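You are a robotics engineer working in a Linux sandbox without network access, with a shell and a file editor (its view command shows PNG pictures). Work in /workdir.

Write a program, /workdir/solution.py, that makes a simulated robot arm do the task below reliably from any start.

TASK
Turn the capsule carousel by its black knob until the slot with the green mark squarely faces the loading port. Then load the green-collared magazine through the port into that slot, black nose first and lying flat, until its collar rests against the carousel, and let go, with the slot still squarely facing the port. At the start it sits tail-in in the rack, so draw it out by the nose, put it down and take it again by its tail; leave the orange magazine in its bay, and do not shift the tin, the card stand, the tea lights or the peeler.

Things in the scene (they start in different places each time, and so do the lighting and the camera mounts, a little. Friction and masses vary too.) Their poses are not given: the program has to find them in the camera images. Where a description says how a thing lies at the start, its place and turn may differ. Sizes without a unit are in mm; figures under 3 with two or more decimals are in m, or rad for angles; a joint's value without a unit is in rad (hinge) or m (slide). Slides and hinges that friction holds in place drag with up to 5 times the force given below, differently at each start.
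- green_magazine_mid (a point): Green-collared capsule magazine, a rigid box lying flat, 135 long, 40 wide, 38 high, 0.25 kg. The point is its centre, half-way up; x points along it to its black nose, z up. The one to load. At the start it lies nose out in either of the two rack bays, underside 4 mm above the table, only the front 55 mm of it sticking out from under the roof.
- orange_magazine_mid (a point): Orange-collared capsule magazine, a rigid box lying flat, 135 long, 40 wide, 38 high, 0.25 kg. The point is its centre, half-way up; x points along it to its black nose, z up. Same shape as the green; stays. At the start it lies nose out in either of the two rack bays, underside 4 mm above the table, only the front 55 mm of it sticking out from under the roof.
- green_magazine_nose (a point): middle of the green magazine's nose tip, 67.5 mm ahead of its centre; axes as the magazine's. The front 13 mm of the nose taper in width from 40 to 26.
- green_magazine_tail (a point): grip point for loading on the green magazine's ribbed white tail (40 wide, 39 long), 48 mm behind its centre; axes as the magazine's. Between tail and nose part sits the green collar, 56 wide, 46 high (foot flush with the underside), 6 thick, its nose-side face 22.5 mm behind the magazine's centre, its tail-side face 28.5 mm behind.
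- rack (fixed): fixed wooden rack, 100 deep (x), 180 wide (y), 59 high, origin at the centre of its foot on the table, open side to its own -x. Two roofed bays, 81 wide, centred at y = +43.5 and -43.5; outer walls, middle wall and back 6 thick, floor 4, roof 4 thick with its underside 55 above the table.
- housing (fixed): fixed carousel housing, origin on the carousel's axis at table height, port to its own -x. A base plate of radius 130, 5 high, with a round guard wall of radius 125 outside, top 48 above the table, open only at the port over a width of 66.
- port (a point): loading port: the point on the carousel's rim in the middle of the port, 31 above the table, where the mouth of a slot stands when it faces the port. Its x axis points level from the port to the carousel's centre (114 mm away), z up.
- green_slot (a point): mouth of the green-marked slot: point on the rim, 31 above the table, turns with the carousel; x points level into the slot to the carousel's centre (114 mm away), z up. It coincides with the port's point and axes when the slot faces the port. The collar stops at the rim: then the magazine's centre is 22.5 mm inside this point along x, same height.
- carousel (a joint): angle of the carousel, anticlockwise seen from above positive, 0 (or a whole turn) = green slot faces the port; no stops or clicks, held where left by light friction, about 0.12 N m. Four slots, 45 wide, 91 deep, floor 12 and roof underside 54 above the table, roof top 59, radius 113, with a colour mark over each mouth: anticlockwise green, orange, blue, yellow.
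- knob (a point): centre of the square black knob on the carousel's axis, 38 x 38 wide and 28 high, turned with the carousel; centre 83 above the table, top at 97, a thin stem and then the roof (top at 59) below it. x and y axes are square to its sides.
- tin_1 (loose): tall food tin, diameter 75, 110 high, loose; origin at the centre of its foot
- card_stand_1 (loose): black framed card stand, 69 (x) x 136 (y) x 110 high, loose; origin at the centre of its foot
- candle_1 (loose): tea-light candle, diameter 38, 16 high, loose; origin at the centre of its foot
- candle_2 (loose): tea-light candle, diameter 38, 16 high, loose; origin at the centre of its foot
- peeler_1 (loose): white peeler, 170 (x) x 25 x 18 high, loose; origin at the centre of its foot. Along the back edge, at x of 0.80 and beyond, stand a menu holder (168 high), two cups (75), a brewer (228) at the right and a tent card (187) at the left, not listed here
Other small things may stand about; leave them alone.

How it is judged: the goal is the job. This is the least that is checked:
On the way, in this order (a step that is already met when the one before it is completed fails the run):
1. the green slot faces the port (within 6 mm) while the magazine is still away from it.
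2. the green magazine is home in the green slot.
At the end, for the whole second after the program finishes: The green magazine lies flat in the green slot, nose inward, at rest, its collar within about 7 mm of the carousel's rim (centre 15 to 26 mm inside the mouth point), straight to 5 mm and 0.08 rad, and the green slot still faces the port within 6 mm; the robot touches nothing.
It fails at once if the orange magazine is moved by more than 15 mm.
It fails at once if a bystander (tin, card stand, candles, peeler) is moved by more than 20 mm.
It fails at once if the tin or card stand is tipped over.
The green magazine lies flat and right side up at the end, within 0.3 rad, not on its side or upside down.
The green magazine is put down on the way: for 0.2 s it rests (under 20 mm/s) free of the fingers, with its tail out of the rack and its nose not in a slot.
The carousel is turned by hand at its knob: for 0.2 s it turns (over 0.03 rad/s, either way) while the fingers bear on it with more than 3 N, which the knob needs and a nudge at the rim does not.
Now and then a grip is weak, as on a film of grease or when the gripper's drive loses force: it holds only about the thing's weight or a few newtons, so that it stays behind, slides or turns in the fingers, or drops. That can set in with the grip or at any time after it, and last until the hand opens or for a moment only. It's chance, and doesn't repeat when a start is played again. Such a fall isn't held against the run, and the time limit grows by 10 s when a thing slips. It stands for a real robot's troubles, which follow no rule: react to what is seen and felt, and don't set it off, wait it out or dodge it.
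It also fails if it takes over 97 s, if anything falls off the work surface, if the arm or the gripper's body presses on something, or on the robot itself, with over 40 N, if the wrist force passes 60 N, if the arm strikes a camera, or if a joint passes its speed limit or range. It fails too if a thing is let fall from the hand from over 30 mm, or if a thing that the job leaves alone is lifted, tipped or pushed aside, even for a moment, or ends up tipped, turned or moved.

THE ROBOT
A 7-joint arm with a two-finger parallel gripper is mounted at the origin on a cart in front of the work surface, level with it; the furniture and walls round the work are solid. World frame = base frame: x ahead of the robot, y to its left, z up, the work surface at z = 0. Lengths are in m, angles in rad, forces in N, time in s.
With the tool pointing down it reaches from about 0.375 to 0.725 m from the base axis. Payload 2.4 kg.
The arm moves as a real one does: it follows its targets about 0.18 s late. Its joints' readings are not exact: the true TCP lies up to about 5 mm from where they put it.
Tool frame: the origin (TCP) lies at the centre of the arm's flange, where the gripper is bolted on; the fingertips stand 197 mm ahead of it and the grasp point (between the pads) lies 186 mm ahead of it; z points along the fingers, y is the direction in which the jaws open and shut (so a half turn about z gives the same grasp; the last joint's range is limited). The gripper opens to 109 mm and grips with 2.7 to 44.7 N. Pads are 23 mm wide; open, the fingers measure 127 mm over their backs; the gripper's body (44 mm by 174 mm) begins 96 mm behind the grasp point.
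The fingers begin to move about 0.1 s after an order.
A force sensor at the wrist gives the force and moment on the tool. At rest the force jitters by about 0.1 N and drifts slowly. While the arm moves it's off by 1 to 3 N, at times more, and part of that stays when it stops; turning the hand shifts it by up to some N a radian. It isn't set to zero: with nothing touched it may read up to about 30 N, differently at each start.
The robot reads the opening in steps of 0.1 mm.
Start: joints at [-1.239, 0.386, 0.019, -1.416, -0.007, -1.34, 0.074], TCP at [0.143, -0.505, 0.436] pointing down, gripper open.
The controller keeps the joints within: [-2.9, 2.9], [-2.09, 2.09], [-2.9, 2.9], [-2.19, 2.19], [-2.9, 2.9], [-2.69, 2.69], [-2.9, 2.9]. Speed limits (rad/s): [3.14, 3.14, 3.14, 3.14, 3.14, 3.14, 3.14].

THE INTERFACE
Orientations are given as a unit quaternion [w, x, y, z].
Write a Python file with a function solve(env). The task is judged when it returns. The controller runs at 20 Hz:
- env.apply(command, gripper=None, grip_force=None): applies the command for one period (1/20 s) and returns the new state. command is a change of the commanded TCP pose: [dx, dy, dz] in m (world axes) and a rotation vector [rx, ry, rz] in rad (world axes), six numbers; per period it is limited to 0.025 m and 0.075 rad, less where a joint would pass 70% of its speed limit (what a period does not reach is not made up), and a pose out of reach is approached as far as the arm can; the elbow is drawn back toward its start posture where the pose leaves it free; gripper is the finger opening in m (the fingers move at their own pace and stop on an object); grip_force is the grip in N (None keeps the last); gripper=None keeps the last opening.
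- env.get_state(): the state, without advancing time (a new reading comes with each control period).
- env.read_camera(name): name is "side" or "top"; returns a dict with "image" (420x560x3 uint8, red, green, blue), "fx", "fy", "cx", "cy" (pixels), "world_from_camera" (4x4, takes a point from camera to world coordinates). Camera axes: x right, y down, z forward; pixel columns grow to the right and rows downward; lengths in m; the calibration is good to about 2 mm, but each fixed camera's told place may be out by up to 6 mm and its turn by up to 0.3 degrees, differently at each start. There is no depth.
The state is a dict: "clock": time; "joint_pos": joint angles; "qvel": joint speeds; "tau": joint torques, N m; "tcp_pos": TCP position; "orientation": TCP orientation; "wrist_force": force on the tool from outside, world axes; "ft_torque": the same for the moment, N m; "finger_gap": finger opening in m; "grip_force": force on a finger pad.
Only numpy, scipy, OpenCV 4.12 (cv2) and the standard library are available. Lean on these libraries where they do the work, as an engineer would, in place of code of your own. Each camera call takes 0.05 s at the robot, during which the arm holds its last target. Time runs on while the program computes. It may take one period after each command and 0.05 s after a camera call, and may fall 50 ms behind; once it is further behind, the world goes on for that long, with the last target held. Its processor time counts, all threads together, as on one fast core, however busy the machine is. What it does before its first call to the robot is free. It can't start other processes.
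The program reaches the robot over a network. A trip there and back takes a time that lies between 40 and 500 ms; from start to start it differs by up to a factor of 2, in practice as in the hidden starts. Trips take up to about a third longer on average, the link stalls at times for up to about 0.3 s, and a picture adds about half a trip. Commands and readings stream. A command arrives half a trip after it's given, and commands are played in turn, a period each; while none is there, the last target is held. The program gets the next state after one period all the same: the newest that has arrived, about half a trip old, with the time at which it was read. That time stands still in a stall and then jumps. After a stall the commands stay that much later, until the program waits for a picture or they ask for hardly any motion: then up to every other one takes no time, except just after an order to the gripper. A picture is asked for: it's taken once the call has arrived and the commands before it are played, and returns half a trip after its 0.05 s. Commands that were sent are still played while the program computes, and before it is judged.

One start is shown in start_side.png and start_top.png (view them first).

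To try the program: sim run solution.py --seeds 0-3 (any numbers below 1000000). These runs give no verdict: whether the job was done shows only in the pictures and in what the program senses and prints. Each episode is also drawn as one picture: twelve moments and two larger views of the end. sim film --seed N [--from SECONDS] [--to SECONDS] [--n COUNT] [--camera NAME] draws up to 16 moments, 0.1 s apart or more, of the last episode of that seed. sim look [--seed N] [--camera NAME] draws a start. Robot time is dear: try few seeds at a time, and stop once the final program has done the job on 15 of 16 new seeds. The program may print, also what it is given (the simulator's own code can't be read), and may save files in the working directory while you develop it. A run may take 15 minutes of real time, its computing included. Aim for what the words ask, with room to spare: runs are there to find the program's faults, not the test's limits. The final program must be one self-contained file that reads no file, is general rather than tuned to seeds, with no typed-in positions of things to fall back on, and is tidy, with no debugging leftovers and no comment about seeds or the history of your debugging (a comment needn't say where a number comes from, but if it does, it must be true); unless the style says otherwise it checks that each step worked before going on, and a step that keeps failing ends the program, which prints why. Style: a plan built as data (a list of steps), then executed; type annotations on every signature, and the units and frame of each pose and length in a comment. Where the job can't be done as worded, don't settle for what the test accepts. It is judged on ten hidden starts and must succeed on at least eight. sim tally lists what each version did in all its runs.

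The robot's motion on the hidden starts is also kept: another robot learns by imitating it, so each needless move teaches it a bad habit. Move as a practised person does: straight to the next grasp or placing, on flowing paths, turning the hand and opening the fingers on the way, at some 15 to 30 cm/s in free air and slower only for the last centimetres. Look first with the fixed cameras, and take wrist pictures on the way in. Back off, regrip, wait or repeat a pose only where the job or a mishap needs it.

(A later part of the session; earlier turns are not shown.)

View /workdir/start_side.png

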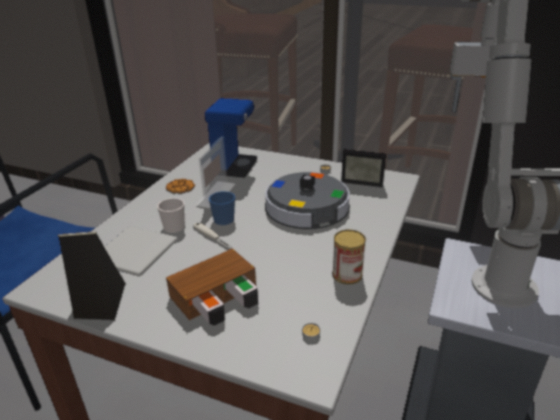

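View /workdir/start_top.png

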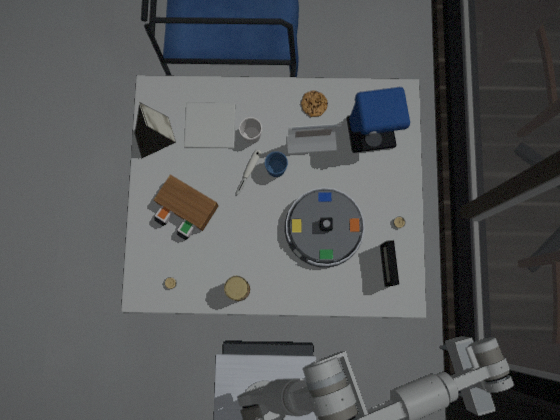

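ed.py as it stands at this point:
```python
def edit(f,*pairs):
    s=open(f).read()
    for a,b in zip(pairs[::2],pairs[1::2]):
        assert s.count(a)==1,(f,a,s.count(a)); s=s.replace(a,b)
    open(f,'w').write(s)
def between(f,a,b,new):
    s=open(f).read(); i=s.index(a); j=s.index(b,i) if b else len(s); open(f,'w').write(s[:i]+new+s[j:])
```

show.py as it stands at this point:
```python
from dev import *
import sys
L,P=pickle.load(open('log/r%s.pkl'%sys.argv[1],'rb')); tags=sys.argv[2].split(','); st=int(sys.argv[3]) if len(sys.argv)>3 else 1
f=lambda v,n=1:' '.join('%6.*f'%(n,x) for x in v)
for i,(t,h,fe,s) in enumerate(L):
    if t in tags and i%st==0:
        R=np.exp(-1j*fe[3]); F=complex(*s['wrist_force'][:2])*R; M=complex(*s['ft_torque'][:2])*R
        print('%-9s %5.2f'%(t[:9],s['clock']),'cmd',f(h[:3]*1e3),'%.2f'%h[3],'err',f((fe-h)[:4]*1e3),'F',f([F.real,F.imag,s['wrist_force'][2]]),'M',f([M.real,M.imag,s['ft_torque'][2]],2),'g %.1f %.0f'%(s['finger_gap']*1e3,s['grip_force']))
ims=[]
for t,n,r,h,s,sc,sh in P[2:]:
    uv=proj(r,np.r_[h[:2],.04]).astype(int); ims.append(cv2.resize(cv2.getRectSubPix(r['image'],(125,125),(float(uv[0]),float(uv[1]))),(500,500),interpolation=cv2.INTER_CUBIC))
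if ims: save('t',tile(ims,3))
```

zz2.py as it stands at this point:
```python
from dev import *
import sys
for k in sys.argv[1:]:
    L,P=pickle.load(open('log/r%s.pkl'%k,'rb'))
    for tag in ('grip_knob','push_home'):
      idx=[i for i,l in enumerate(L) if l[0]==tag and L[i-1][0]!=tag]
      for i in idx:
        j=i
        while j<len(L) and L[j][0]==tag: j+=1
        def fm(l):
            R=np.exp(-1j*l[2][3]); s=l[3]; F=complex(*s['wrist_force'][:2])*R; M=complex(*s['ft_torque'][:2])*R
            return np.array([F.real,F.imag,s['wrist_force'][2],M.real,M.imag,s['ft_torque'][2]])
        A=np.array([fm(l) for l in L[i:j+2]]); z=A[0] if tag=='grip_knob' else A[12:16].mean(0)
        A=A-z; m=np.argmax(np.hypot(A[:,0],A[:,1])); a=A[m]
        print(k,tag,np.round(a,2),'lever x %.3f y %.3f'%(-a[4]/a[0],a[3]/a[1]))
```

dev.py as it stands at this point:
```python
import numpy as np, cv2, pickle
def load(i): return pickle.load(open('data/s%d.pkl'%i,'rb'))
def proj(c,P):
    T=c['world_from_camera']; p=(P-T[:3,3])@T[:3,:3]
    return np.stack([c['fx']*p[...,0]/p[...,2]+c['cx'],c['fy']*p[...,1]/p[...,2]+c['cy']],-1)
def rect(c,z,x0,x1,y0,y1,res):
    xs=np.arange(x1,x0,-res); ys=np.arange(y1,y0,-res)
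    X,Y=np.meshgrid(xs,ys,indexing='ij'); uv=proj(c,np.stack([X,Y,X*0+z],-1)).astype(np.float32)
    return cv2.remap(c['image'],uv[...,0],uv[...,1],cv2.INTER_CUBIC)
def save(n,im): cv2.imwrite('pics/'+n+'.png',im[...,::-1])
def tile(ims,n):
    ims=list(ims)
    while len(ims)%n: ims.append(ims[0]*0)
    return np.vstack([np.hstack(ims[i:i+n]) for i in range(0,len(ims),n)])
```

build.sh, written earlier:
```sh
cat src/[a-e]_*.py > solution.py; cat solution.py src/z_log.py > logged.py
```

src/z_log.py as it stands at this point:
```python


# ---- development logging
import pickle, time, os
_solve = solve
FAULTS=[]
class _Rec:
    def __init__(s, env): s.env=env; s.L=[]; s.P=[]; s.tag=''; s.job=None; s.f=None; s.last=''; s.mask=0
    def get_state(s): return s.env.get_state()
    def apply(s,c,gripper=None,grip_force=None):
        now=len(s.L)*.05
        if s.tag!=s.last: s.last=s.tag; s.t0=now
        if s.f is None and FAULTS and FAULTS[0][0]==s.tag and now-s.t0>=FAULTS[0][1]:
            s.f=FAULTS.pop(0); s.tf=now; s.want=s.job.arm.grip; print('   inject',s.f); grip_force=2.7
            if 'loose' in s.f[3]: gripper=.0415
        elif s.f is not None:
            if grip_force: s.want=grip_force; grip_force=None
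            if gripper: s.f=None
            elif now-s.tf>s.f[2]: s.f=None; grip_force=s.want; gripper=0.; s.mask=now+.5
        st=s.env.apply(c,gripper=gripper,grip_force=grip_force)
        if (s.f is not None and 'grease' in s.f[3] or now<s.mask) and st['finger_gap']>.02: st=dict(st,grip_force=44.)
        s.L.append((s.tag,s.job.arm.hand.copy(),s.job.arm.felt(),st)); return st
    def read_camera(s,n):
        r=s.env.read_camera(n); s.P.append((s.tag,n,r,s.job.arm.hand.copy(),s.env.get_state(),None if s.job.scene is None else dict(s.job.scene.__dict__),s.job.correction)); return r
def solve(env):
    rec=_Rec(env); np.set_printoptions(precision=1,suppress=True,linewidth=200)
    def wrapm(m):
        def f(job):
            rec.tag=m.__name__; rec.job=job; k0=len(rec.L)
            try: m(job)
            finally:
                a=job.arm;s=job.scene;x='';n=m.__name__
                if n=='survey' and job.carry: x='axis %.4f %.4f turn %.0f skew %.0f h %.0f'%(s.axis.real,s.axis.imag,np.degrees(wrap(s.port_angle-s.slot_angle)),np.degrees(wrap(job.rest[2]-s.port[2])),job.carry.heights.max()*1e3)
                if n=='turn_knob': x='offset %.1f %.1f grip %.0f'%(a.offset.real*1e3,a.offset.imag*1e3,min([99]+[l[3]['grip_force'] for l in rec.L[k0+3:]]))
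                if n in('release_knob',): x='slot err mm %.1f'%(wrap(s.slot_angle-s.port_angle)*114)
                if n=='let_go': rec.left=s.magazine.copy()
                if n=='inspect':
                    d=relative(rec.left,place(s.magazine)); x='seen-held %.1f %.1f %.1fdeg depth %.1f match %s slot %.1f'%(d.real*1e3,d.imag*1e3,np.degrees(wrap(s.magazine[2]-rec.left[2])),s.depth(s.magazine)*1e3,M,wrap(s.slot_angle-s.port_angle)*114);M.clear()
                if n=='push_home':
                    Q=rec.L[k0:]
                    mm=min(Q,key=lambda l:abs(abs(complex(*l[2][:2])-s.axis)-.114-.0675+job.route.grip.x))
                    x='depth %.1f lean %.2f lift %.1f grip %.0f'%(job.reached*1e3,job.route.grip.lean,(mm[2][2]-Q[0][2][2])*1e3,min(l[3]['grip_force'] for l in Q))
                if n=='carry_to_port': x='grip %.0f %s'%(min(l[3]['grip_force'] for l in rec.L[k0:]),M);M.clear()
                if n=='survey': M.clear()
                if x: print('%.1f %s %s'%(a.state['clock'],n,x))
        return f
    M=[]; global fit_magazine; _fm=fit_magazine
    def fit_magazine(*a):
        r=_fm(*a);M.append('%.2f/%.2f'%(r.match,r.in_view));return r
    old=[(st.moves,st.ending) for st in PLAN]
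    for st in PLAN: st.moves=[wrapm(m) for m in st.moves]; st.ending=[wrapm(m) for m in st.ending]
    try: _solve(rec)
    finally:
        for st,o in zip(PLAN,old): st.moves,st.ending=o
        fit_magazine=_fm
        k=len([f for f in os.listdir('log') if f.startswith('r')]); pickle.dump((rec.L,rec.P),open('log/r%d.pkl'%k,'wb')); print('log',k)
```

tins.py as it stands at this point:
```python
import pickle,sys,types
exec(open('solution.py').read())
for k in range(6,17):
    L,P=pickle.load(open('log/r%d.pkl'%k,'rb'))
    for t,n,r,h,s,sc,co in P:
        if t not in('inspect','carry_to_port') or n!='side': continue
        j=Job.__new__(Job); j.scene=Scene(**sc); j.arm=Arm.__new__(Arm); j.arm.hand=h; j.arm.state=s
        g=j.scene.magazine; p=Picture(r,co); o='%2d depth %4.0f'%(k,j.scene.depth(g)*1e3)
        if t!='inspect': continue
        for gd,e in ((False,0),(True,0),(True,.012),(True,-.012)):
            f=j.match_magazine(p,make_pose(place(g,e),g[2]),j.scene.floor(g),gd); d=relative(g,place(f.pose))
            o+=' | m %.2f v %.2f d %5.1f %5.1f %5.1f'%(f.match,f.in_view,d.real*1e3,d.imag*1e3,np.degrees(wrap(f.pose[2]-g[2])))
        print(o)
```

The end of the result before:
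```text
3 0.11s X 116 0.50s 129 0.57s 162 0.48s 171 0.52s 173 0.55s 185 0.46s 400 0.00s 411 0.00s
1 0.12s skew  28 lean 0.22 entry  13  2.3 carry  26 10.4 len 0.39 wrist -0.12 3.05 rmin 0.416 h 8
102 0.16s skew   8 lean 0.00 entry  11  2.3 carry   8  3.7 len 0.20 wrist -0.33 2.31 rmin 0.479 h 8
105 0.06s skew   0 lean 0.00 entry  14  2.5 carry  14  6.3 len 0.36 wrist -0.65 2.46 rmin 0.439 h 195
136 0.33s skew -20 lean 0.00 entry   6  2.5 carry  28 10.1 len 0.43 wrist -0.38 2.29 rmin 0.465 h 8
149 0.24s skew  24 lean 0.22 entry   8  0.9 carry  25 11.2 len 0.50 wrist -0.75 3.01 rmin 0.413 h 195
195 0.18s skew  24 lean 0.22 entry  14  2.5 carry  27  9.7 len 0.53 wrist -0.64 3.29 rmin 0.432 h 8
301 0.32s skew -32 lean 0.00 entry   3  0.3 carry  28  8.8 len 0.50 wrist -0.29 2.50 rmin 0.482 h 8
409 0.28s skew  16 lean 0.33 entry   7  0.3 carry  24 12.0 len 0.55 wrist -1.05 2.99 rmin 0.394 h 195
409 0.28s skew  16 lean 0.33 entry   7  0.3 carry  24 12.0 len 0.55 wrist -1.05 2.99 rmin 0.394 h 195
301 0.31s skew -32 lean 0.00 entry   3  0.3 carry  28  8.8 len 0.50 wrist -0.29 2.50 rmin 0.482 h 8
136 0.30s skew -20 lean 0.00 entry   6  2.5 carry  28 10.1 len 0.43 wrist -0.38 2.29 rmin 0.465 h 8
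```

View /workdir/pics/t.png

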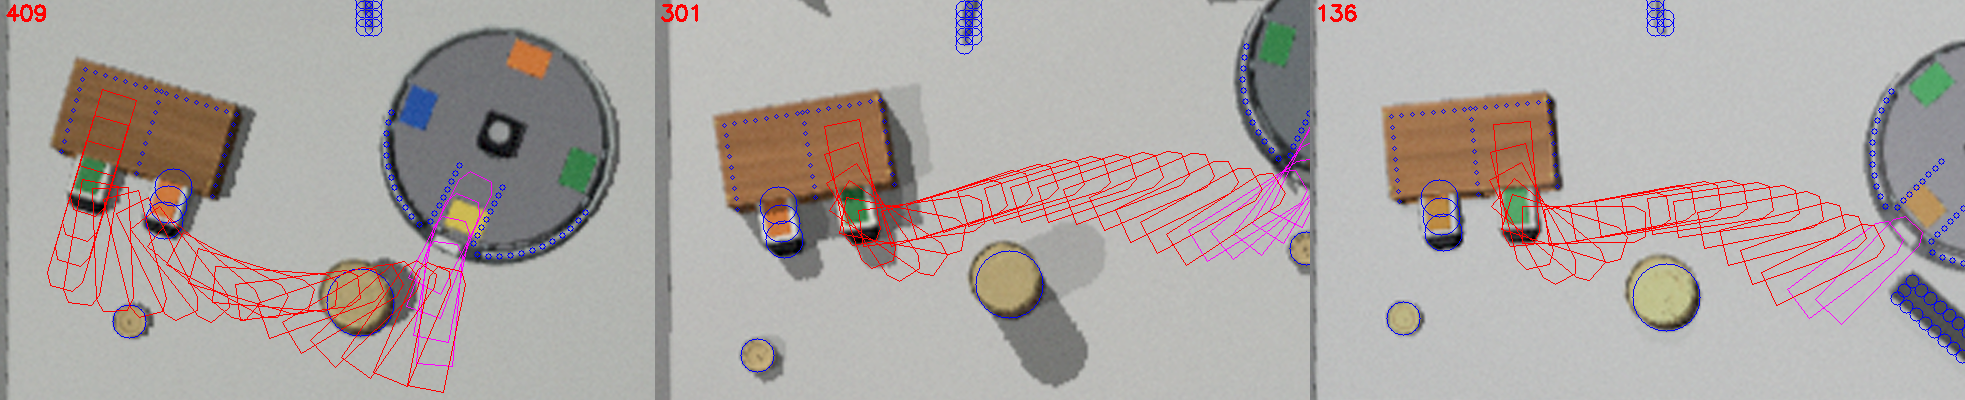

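```bash
cd /workdir && export OMP_NUM_THREADS=1; python - <<'E'
from ed import *
edit('src/z_log.py',"    try: _solve(rec)\n","""    try:
        _solve(rec); j=rec.job; s=j.scene; rec.tag='check'
        if rec.L:
            j.arm.hop(np.array([.15,-.48,.25,j.arm.hand[3]-1.,0]),.25,land=False); j.arm.hold(6)
            def M_(shot):
                t=Picture(shot); tin,c=find_round_things(t,s.axis,s.rack); st=find_stand(t,s.axis,s.rack)
                o=find_in_rack(t,s.rack,ORANGE,np.sign(relative(s.rack,place(s.orange)).imag)*BAY_OFFSET).pose
                return np.array([tin,place(st),place(o,NOSE_GRIP),*sorted(c,key=lambda z:z.imag)]),t
            a,_=M_(rec.P[0][2]); b,t=M_(env.read_camera('top')); f=j.match_magazine(t,s.at_port(HOME_DEPTH),SLOT_FLOOR,True)
            print('moved tin,stand,orange,candles mm',np.abs(a-b)*1e3 if len(a)==len(b) else (a,b),'top: slot %.1f depth %.1f'%(wrap(find_slot(t,s.axis)-s.port_angle)*114,s.depth(f.pose)*1e3))
""")
E
sh build.sh; sim run logged.py --seeds 409,301,102 | grep -v drawn
```

```text
seed 409: ran (31.69 s, 0.69 s of it while the program computed)
  peaks (forces smoothed over 0.04 s; joint_speed as a share of its limit): {'wrist_N': 9.93, 'joint_speed': 0.47}
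  printed:
    0.2 survey axis 0.5606 -0.0763 turn -96 skew 16 h 195
    6.6 turn_knob offset 4.8 1.1 grip 44
    6.9 release_knob slot err mm 0.3
    18.5 carry_to_port grip 18 ['0.95/0.07', '0.88/0.11', '0.94/0.64', '0.58/0.59']
    18.8 inspect seen-held -2.6 0.0 0.0deg depth -34.2 match ['0.94/0.62'] slot 0.3
    25.4 push_home depth 89.2 lean 0.33 lift 14.0 grip 44
    26.7 inspect seen-held 1.2 -0.0 0.0deg depth 90.5 match ['0.95/0.45'] slot 0.8
    Done: the green magazine is seen 90 mm deep in its slot (home is 90), and the slot 0.8 mm off the port.
    moved tin,stand,orange,candles mm [ 0.2 13.4  0.1  0.2  0.3] top: slot 0.3 depth 89.6
    log 34
seed 301: ran (29.14 s, 0.73 s of it while the program computed)
  peaks (forces smoothed over 0.04 s; joint_speed as a share of its limit): {'wrist_N': 19.94, 'joint_speed': 0.39}
  printed:
    0.3 survey axis 0.6364 -0.2980 turn 81 skew -32 h 8
    6.2 turn_knob offset 2.6 9.4 grip 44
    6.6 release_knob slot err mm 2.1
    14.7 carry_to_port grip 18 []
    15.0 inspect seen-held 0.3 -0.0 0.0deg depth -28.9 match ['0.93/0.84'] slot 2.1
    23.0 push_home depth 93.6 lean 0.00 lift 14.8 grip 44
    24.5 inspect seen-held -1.5 0.0 0.0deg depth 92.1 match ['0.99/0.46'] slot 1.1
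    Done: the green magazine is seen 92 mm deep in its slot (home is 90), and the slot 1.1 mm off the port.
    moved tin,stand,orange,candles mm [0.  0.  0.1 0.7 0.5] top: slot 0.9 depth 91.0
    log 33
seed 102: ran (60.28 s, 0.75 s of it while the program computed)
  peaks (forces smoothed over 0.04 s; joint_speed as a share of its limit): {'wrist_N': 20.52, 'joint_speed': 0.41}
  printed:
    0.3 survey axis 0.6577 -0.0323 turn 133 skew 8 h 8
    7.5 turn_knob offset -9.5 -4.4 grip 44
    7.9 release_knob slot err mm -0.6
    16.0 carry_to_port grip 18 []
    16.3 inspect seen-held -2.8 0.0 0.0deg depth -25.9 match ['0.93/0.86'] slot -0.6
    22.7 push_home depth 2.8 lean 0.00 lift 14.4 grip 18
    While trying to load the magazine by its tail: the magazine stuck with its nose 3 mm past the rim.
    24.1 inspect seen-held 0.6 -0.0 0.0deg depth -22.6 match ['0.93/1.00'] slot -0.2
    29.9 push_home depth 3.0 lean 0.00 lift 13.8 grip 18
    While trying to load the magazine by its tail: the magazine stuck with its nose 3 mm past the rim.
    31.3 inspect seen-held 0.3 -0.0 0.0deg depth -22.9 match ['0.93/1.00'] slot -0.3
    37.2 push_home depth 3.1 lean 0.00 lift 14.9 grip 18
    While trying to load the magazine by its tail: the magazine stuck with its nose 3 mm past the rim.
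    38.6 inspect seen-held -0.0 -0.0 0.0deg depth -23.2 match ['0.93/1.00'] slot -0.2
    40.7 push_home depth -23.8 lean 0.00 lift -0.5 grip 5
    While trying to load the magazine by its tail: the magazine slipped in the fingers.
    41.2 inspect seen-held -1.9 0.0 0.0deg depth -25.1 match ['0.94/0.15'] slot -0.2
    46.2 push_home depth 2.9 lean 0.00 lift 11.9 grip 18
    While trying to load the magazine by its tail: the magazine stuck with its nose 3 mm past the rim.
    47.6 inspect seen-held 1.8 0.0 0.0deg depth -21.4 match ['0.93/1.00'] slot -0.2
    53.2 push_home depth 2.8 lean 0.00 lift 12.3 grip 18
    While trying to load the magazine by its tail: the magazine stuck with its nose 3 mm past the rim.
    54.6 inspect seen-held -0.5 -0.0 0.0deg depth -23.7 match ['0.92/1.00'] slot -0.2
    Stopped: 6 tries to load the magazine by its tail have failed.
    moved tin,stand,orange,candles mm [0.3 0.  0.2 0.2 0.3] top: slot -0.3 depth 90.0
    log 35
3 run
```

```bash
cd /workdir && export OMP_NUM_THREADS=1; python show.py 35 turn_knob 4 2>/dev/null| cut -c1-135; python show.py 35 push_home 3 2>/dev/null | sed -n 1,26p | cut -c1-135; python zz2.py 35; python - <<'E'
import pickle
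from dev import *
exec(open('solution.py').read())
L,P=pickle.load(open('log/r35.pkl','rb')); s=Scene(**P[-1][5]); print(np.degrees(s.port_angle),relative(s.port,s.tin),s.axis)
c=place(s.port,-.03); res=.0003; ims=[]
for shot,z,co in((P[0][2],.005,None),(P[1][2],.005,P[-1][6]),(P[2][2],.012,P[-1][6]),(P[4][2],.038,P[-1][6])):
    p=Picture(shot) if co is None else Picture(shot,co)
    g=place(s.port,grid(-.14-.1j,.06+.1j,res)); im=np.clip(p.sample(p.rgb,g,z)**.7*220,0,255).astype(np.uint8)
    for y in(-.0225,0,.0225): cv2.line(im,(0,int((y+.1)/res)),(700,int((y+.1)/res)),(255,0,255),1)
    ims.append(im)
save('t',tile(ims,2))
E
sim film --seed 409 --from 0 --to 31.6 --n 2 --camera side
```

View /workdir/pics/t.png

```text
turn_knob  5.10 cmd  653.0  -32.8   83.0 -1.58 err   -4.6   -0.5    0.8   -7.9 F    7.7   -1.3    9.4 M  -2.76   0.19  -0.06 g 38.0 44
turn_knob  5.30 cmd  649.6  -33.1   83.0 -1.49 err   -1.1   -0.1    0.8  -93.3 F    7.0    2.9   12.6 M  -2.78   0.22  -0.18 g 37.9 44
turn_knob  5.50 cmd  648.7  -33.2   83.0 -1.29 err   -0.4   -0.1    0.7 -272.7 F    7.8   11.4    6.6 M  -1.39  -0.09  -0.54 g 37.9 44
turn_knob  5.70 cmd  648.3  -33.3   83.0 -1.03 err   -0.5   -0.0    0.6 -417.6 F    9.4   13.0    8.1 M  -1.09  -0.12  -0.56 g 37.9 44
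turn_knob  5.90 cmd  647.3  -33.7   83.0 -0.76 err   -0.2    0.3    0.6 -465.7 F   12.0    8.4    8.6 M  -1.00  -0.01  -0.59 g 37.9 44
turn_knob  6.10 cmd  646.0  -34.5   83.0 -0.49 err    0.3    0.6    0.6 -473.8 F   13.5    4.2    7.0 M  -0.77   0.17  -0.59 g 37.9 44
turn_knob  6.30 cmd  645.2  -35.3   83.0 -0.23 err    0.4    0.9    0.7 -474.9 F   12.6    0.8    6.8 M  -0.54   0.14  -0.62 g 37.9 44
turn_knob  6.50 cmd  644.9  -36.2   83.0 0.04 err    0.2    1.0    0.7 -475.2 F   13.8   -2.4    6.6 M  -0.34   0.12  -0.63 g 37.9 44
turn_knob  6.70 cmd  644.8  -37.2   83.0 0.31 err    0.0    1.1    0.7 -475.9 F   12.6   -5.2    7.2 M  -0.12   0.09  -0.65 g 37.9 44
turn_knob  6.90 cmd  645.0  -38.0   83.0 0.56 err   -0.2    1.1    0.7 -462.2 F   10.3   -8.9    8.2 M   0.06  -0.05  -0.66 g 37.9 44
turn_knob  7.10 cmd  645.3  -38.6   83.0 0.71 err   -0.3    0.8    0.8 -353.6 F    8.8  -12.2    6.4 M   0.16  -0.11  -0.65 g 37.9 44
turn_knob  7.30 cmd  645.6  -38.9   83.0 0.76 err   -0.2    0.4    0.8 -175.9 F    5.2  -13.9    2.5 M   0.26  -0.16  -0.63 g 37.9 44
push_home 18.48 cmd  465.1  136.8   25.2 2.46 err   -1.8   -0.8    0.9    0.1 F  -16.3   -1.3    0.4 M   0.04   0.08   0.02 g 39.8 44
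push_home 18.62 cmd  465.1  136.8   30.3 2.46 err   -1.8   -0.8   -4.2    0.0 F  -16.1   -0.7   -2.1 M   0.08   0.08   0.02 g 39.8 44
push_home 18.77 cmd  468.6  134.5   36.6 2.46 err   -5.7    1.4   -9.9   -8.6 F  -15.9   -1.0   -3.5 M   0.00  -0.05   0.02 g 39.8 44
push_home 18.93 cmd  476.6  129.8   39.0 2.48 err  -12.8    6.2   -7.6  -19.6 F  -15.8   -1.6   -3.9 M  -0.01  -0.07   0.02 g 39.8 44
push_home 19.07 cmd  482.5  127.2   39.0 2.48 err  -12.9    6.5   -1.8   -4.6 F  -16.0   -1.5   -4.4 M   0.00  -0.03   0.02 g 39.8 44
push_home 19.23 cmd  487.0  126.4   39.0 2.47 err   -9.5    3.2    2.1   13.4 F  -16.6   -0.8   -4.0 M  -0.00  -0.02   0.02 g 39.8 44
push_home 19.38 cmd  490.6  126.6   39.0 2.45 err   -7.5   -1.0    2.2   25.0 F  -16.9    0.2   -3.7 M   0.08   0.09   0.01 g 39.8 44
push_home 19.52 cmd  493.5  127.4   39.0 2.43 err   -6.1   -3.2    1.7   29.1 F  -16.1   -1.7   -3.5 M   0.01  -0.02   0.02 g 39.8 44
push_home 19.68 cmd  496.0  128.5   39.0 2.40 err   -5.5   -3.3    1.4   34.7 F  -16.0   -1.8   -3.5 M  -0.00  -0.02   0.01 g 39.8 44
push_home 19.82 cmd  498.4  129.6   39.0 2.38 err   -5.3   -2.7    1.2   38.1 F  -16.8   -2.0   -3.8 M  -0.01  -0.03   0.02 g 39.8 44
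push_home 19.98 cmd  500.9  130.8   39.0 2.36 err   -5.3   -2.3    1.2   39.8 F  -15.7   -1.9   -3.7 M  -0.01  -0.03   0.01 g 39.8 44
push_home 20.12 cmd  503.4  131.9   39.0 2.33 err   -5.4   -2.2    1.2   40.6 F  -16.1   -2.2   -3.4 M  -0.01  -0.03   0.01 g 39.8 44
push_home 20.27 cmd  506.2  131.7   39.0 2.32 err   -7.3   -1.4    1.0   39.9 F  -13.1    2.3    1.6 M   0.88  -0.67   0.16 g 39.8 49
push_home 20.43 cmd  509.6  128.1   39.0 2.32 err  -11.2    2.6    1.0   21.8 F  -10.7    7.3    7.0 M   1.68  -1.15   0.26 g 39.8 54
push_home 20.57 cmd  513.3  124.1   39.0 2.32 err  -14.7    6.5    0.8   15.7 F   -7.6    8.8    6.3 M   1.99  -1.71   0.36 g 39.8 56
push_home 20.73 cmd  498.5  130.6   39.0 2.32 err    7.5   -0.8    0.2   11.4 F  -16.6   -5.3   -3.0 M  -0.19   0.07   0.00 g 39.8 44
push_home 20.88 cmd  498.2  130.3   39.0 2.33 err    9.7   -2.9    0.3  -16.5 F  -16.0   -3.6   -4.0 M  -0.04  -0.02   0.01 g 39.8 44
push_home 21.02 cmd  496.8  129.0   39.0 2.39 err    3.8    0.6    0.2  -60.3 F  -18.0   -3.4   -4.7 M  -0.02   0.38  -0.05 g 39.8 45
push_home 21.18 cmd  491.1  126.9   39.0 2.44 err    5.2    2.0    0.7  -93.1 F  -15.9   -3.2   -3.3 M  -0.03  -0.02   0.01 g 39.8 44
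push_home 21.32 cmd  480.6  128.5   39.0 2.47 err   12.8    2.2    1.1  -61.7 F  -16.1   -1.8   -4.2 M  -0.03  -0.01   0.02 g 39.8 44
push_home 21.48 cmd  470.4  133.4   39.0 2.46 err   16.1   -5.1    1.2  -10.8 F  -15.6   -0.8   -3.6 M   0.04  -0.04   0.02 g 39.8 44
push_home 21.62 cmd  467.3  135.1   39.0 2.46 err    9.8   -6.8    1.2    4.5 F  -16.9   -1.4   -3.3 M  -0.00  -0.03   0.02 g 39.8 44
push_home 21.77 cmd  467.2  135.1   38.9 2.46 err    1.5   -0.4    1.4    5.4 F  -15.7   -1.6   -4.2 M  -0.01  -0.05   0.02 g 39.9 18
push_home 21.93 cmd  467.2  135.1   37.1 2.46 err   -0.7    0.5    3.2    2.5 F  -16.1   -1.5   -3.7 M  -0.00  -0.03   0.01 g 39.9 18
push_home 22.07 cmd  467.2  135.1   34.4 2.46 err   -0.8    0.1    5.7    0.8 F  -16.0   -1.4   -3.8 M  -0.00  -0.03   0.02 g 39.9 18
push_home 22.23 cmd  467.2  135.1   31.7 2.46 err   -0.3   -0.0    7.4    0.4 F  -16.2   -1.4   -4.0 M   0.00  -0.03   0.02 g 39.9 18
35 grip_knob [ -1.94 -17.42  12.95  -3.6    0.29  -0.1 ] lever x 0.150 y 0.207
35 push_home [ 9.49  9.67  8.22  1.99 -1.84  0.36] lever x 0.194 y 0.205
35 push_home [ 8.45  9.65  8.88  1.89 -1.65  0.32] lever x 0.195 y 0.196
35 push_home [ 8.05  8.95  7.76  1.87 -1.68  0.33] lever x 0.208 y 0.209
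35 push_home [ 0.24  0.98  4.56  0.21 -0.01 -0.  ] lever x 0.040 y 0.217
35 push_home [ 9.59  8.63  9.92  1.92 -1.71  0.37] lever x 0.178 y 0.222
35 push_home [ 9.59  8.9  10.47  1.95 -1.73  0.38] lever x 0.180 y 0.219
132.71859769024243 (-0.19547278266279264-0.07571049185065026j) (0.6576994095276658-0.032256191862479314j)
picture: /workdir/pics/part_4_409.png
```

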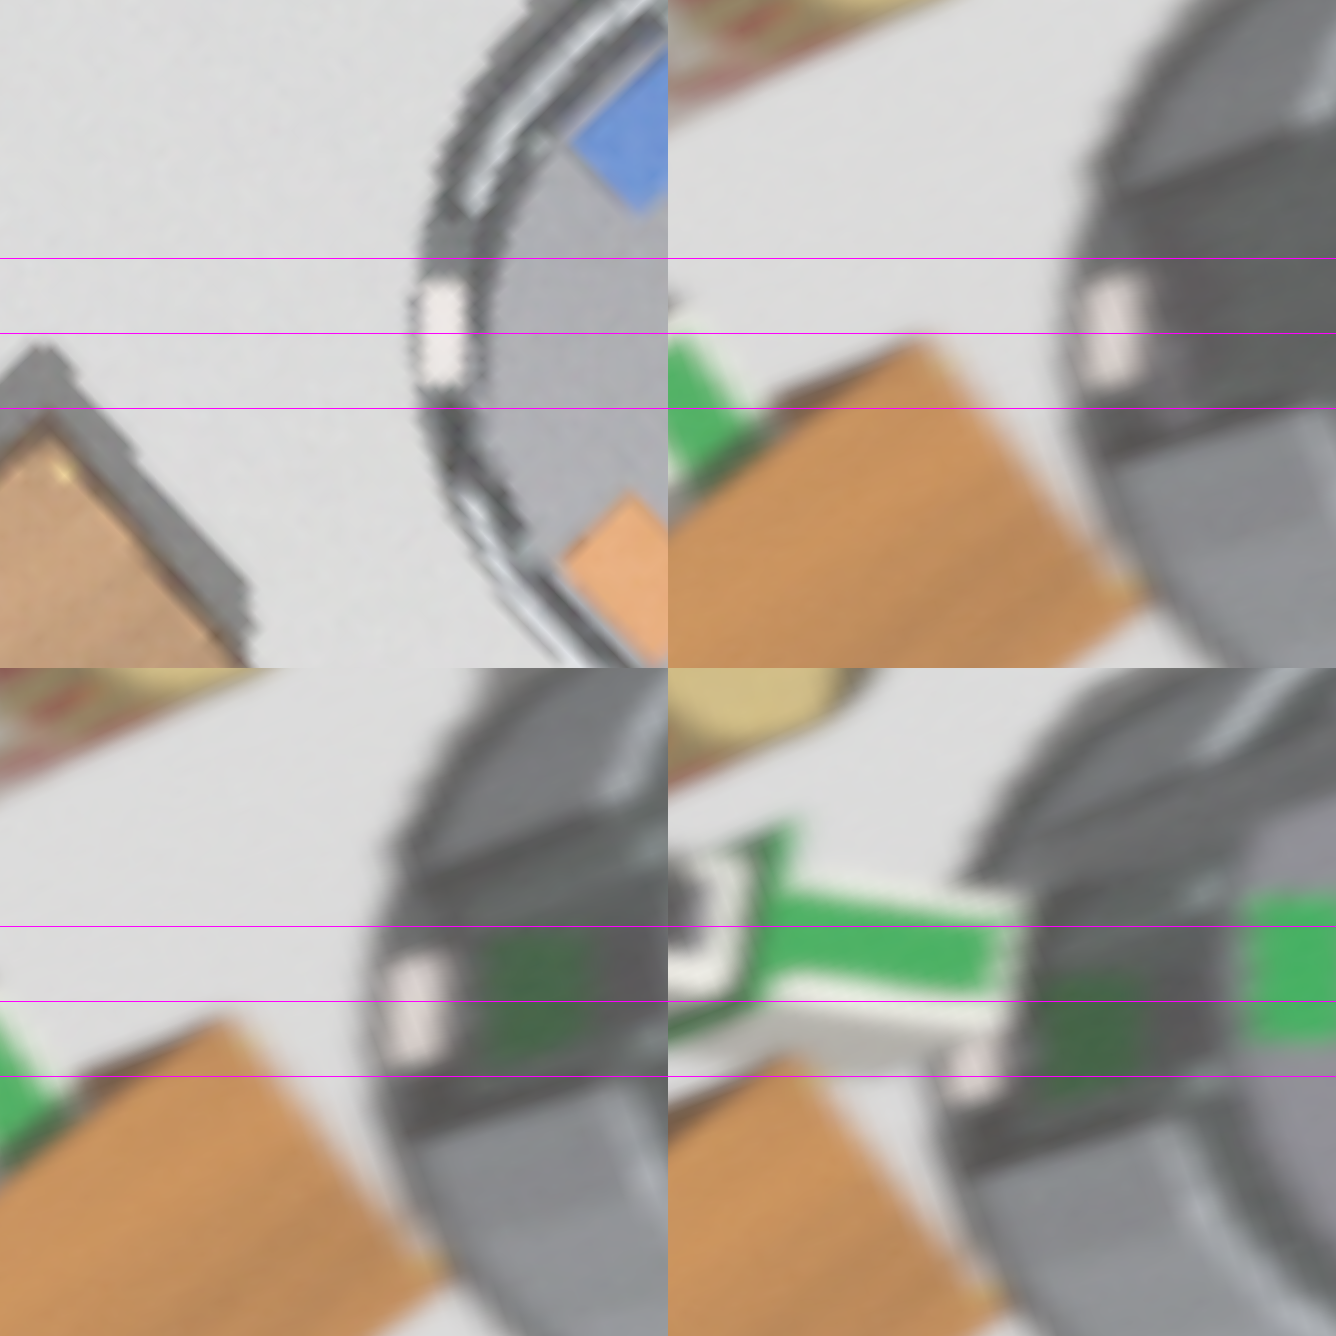

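```bash
cd /workdir && export OMP_NUM_THREADS=1; python - <<'E'
import pickle
from dev import *
exec(open('solution.py').read())
L,P=pickle.load(open('log/r35.pkl','rb')); s=Scene(**P[-1][5]); print(np.round(relative(s.port,place(s.rack,RACK_OUTLINE))*1e3))
for t,h,f,st in L:
    if t=='push_home' and 20<st['clock']<20.6:
        c=relative(np.array([f[0],f[1],f[3]-np.pi]),place(s.rack,RACK_OUTLINE)); c=c[np.abs(c).argmin()]
        print('%.2f'%st['clock'],np.round(c*1e3,1),st['grip_force'].__round__())
for k in range(6,36):
    L,P=pickle.load(open('log/r%d.pkl'%k,'rb')); 
    g=[(l[3]['grip_force'],l[3]['clock']) for l in L if l[0]=='carry_to_port']
    if g: print(k,'%.0f at %.1f'%max(g),end=' | ')
E
python show.py 35 carry_to_port 4 | cut -c1-135
```

View /workdir/pics/part_4_409.png

```text
[-126. +22.j  -64.+101.j -205.+213.j -267.+134.j]
20.02 (-9.6+32.4j) 44
20.07 (-10.1+31.5j) 44
20.12 (-10.7+30.5j) 44
20.18 (-11.2+29.6j) 46
20.23 (-11.3+29.3j) 47
20.27 (-11.4+29.3j) 49
20.32 (-11.4+29.2j) 51
20.38 (-11.4+29.1j) 53
20.43 (-11.4+29j) 54
20.48 (-11.4+29j) 56
20.52 (-11.4+29j) 56
20.57 (-11.7+29j) 56
6 44 at 10.9 | 7 44 at 10.1 | 8 44 at 11.5 | 9 44 at 12.6 | 10 44 at 12.3 | 11 44 at 12.5 | 12 44 at 20.7 | 13 44 at 13.4 | 14 45 at 12.7 | 15 44 at 11.1 | 16 44 at 10.3 | 17 44 at 10.7 | 18 44 at 13.4 | 19 44 at 12.4 | 20 43 at 13.4 | 21 44 at 12.5 | 22 44 at 14.2 | 23 44 at 12.5 | 24 44 at 18.4 | 25 44 at 17.4 | 26 44 at 24.5 | 27 44 at 15.3 | 28 44 at 17.4 | 29 44 at 13.9 | 30 44 at 11.8 | 31 44 at 17.5 | 32 43 at 12.1 | 33 44 at 11.0 | 34 44 at 11.1 | 35 44 at 11.7 | carry_to_ 11.17 cmd  482.7  203.8   30.1 0.06 err   -0.0   -0.7    1.7   -3.7 F   11.6  -10.7    3.4 M  -0.02  -0.10  -0.07 g 39.9 44
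carry_to_ 11.37 cmd  480.7  198.4   32.4 0.15 err    1.9    4.8   -0.6  -88.3 F   11.4  -10.6    3.8 M  -0.08  -0.10  -0.10 g 39.9 44
carry_to_ 11.57 cmd  476.7  186.5   32.5 0.33 err    5.8   14.8   -0.8 -203.8 F   12.9  -10.2    0.1 M  -0.02  -0.36  -0.08 g 39.9 44
carry_to_ 11.77 cmd  473.2  175.7   32.5 0.48 err    4.8   16.8   -0.7 -205.3 F   10.4  -12.6   -0.0 M   0.06  -0.28  -0.07 g 39.9 44
carry_to_ 11.97 cmd  471.2  167.7   32.5 0.60 err    3.2   13.6   -0.7 -162.1 F    8.8  -14.1   -1.0 M  -0.01  -0.30  -0.09 g 39.9 44
carry_to_ 12.17 cmd  470.1  161.7   32.5 0.69 err    1.9   10.4   -0.7 -128.0 F    6.7  -15.6   -0.4 M  -0.02  -0.29  -0.10 g 39.9 44
carry_to_ 12.37 cmd  469.4  157.1   32.5 0.76 err    1.6    7.2   -0.7 -101.0 F    4.6  -16.8   -0.9 M  -0.11  -0.27  -0.12 g 39.9 44
carry_to_ 12.57 cmd  468.9  152.7   32.5 0.83 err    1.3    6.3   -0.7  -95.7 F    3.3  -16.0   -0.6 M  -0.13  -0.27  -0.13 g 39.9 44
carry_to_ 12.77 cmd  468.9  148.3   32.5 0.90 err    0.7    6.0   -0.7 -104.5 F    1.9  -16.9   -1.2 M  -0.15  -0.25  -0.12 g 39.9 44
carry_to_ 12.97 cmd  469.6  144.6   32.5 0.99 err   -0.1    5.1   -0.7 -110.4 F    1.1  -16.6   -0.9 M  -0.17  -0.23  -0.12 g 39.9 44
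carry_to_ 13.17 cmd  470.7  141.7   32.5 1.07 err   -0.8    3.9   -0.7 -112.5 F   -0.9  -16.7   -0.7 M  -0.23  -0.18  -0.14 g 39.9 44
carry_to_ 13.37 cmd  472.4  138.9   32.5 1.16 err   -1.4    3.2   -0.7 -128.2 F   -2.3  -16.8    0.0 M  -0.21  -0.13  -0.12 g 39.9 44
carry_to_ 13.57 cmd  474.7  136.0   32.5 1.28 err   -2.2    3.6   -0.8 -151.7 F   -3.4  -15.9   -0.6 M  -0.23  -0.12  -0.11 g 39.9 44
carry_to_ 13.77 cmd  477.5  132.3   32.5 1.41 err   -3.4    4.3   -0.8 -173.4 F   -5.1  -15.6   -0.6 M  -0.23  -0.13  -0.11 g 39.9 44
carry_to_ 13.97 cmd  481.2  126.8   32.5 1.56 err   -5.2    6.3   -0.7 -193.6 F   -7.0  -15.7   -1.9 M  -0.22  -0.11  -0.11 g 39.9 44
carry_to_ 14.17 cmd  486.8  118.2   32.5 1.72 err   -8.2    9.8   -0.5 -210.6 F   -8.7  -13.8   -3.8 M  -0.06   0.11  -0.05 g 39.9 44
carry_to_ 14.37 cmd  494.9  103.6   33.2 1.89 err  -13.4   17.9   -1.0 -219.8 F  -10.2  -12.0   -3.8 M  -0.02   0.00  -0.04 g 39.9 44
carry_to_ 14.57 cmd  506.8   87.3   34.0 2.01 err  -18.2   22.1   -1.3 -176.0 F  -12.1  -10.6   -4.0 M  -0.03   0.12  -0.02 g 39.9 44
carry_to_ 14.77 cmd  519.8   81.1   34.0 2.14 err  -20.5   11.0   -0.5 -161.0 F  -13.6   -7.6   -3.1 M  -0.02   0.14  -0.02 g 39.9 44
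carry_to_ 14.97 cmd  526.0   80.4   33.1 2.23 err  -13.3   -1.5    0.5 -141.5 F  -15.6   -6.3   -4.2 M  -0.03   0.16  -0.01 g 39.9 44
carry_to_ 15.17 cmd  529.1   80.5   31.3 2.31 err   -7.3   -3.1    1.7 -114.6 F  -15.6   -5.2   -4.3 M  -0.03   0.15   0.00 g 39.9 44
carry_to_ 15.37 cmd  530.9   80.8   30.0 2.37 err   -5.0   -3.2    1.5  -89.0 F  -15.8   -3.6   -3.0 M  -0.03   0.14   0.00 g 39.9 44
carry_to_ 15.57 cmd  532.1   81.0   29.2 2.41 err   -3.7   -4.3    0.8  -71.5 F  -16.1   -2.9   -2.9 M  -0.03   0.12   0.02 g 40.0 18
carry_to_ 15.77 cmd  532.9   81.2   28.8 2.45 err   -2.7   -3.1    1.0  -57.6 F  -16.1   -2.4   -3.7 M  -0.03   0.12   0.01 g 40.0 18
carry_to_ 15.97 cmd  533.0   81.3   25.5 2.46 err   -1.6   -1.3    4.2  -18.8 F  -16.3   -1.9   -2.8 M  -0.03   0.08   0.00 g 40.0 18
```

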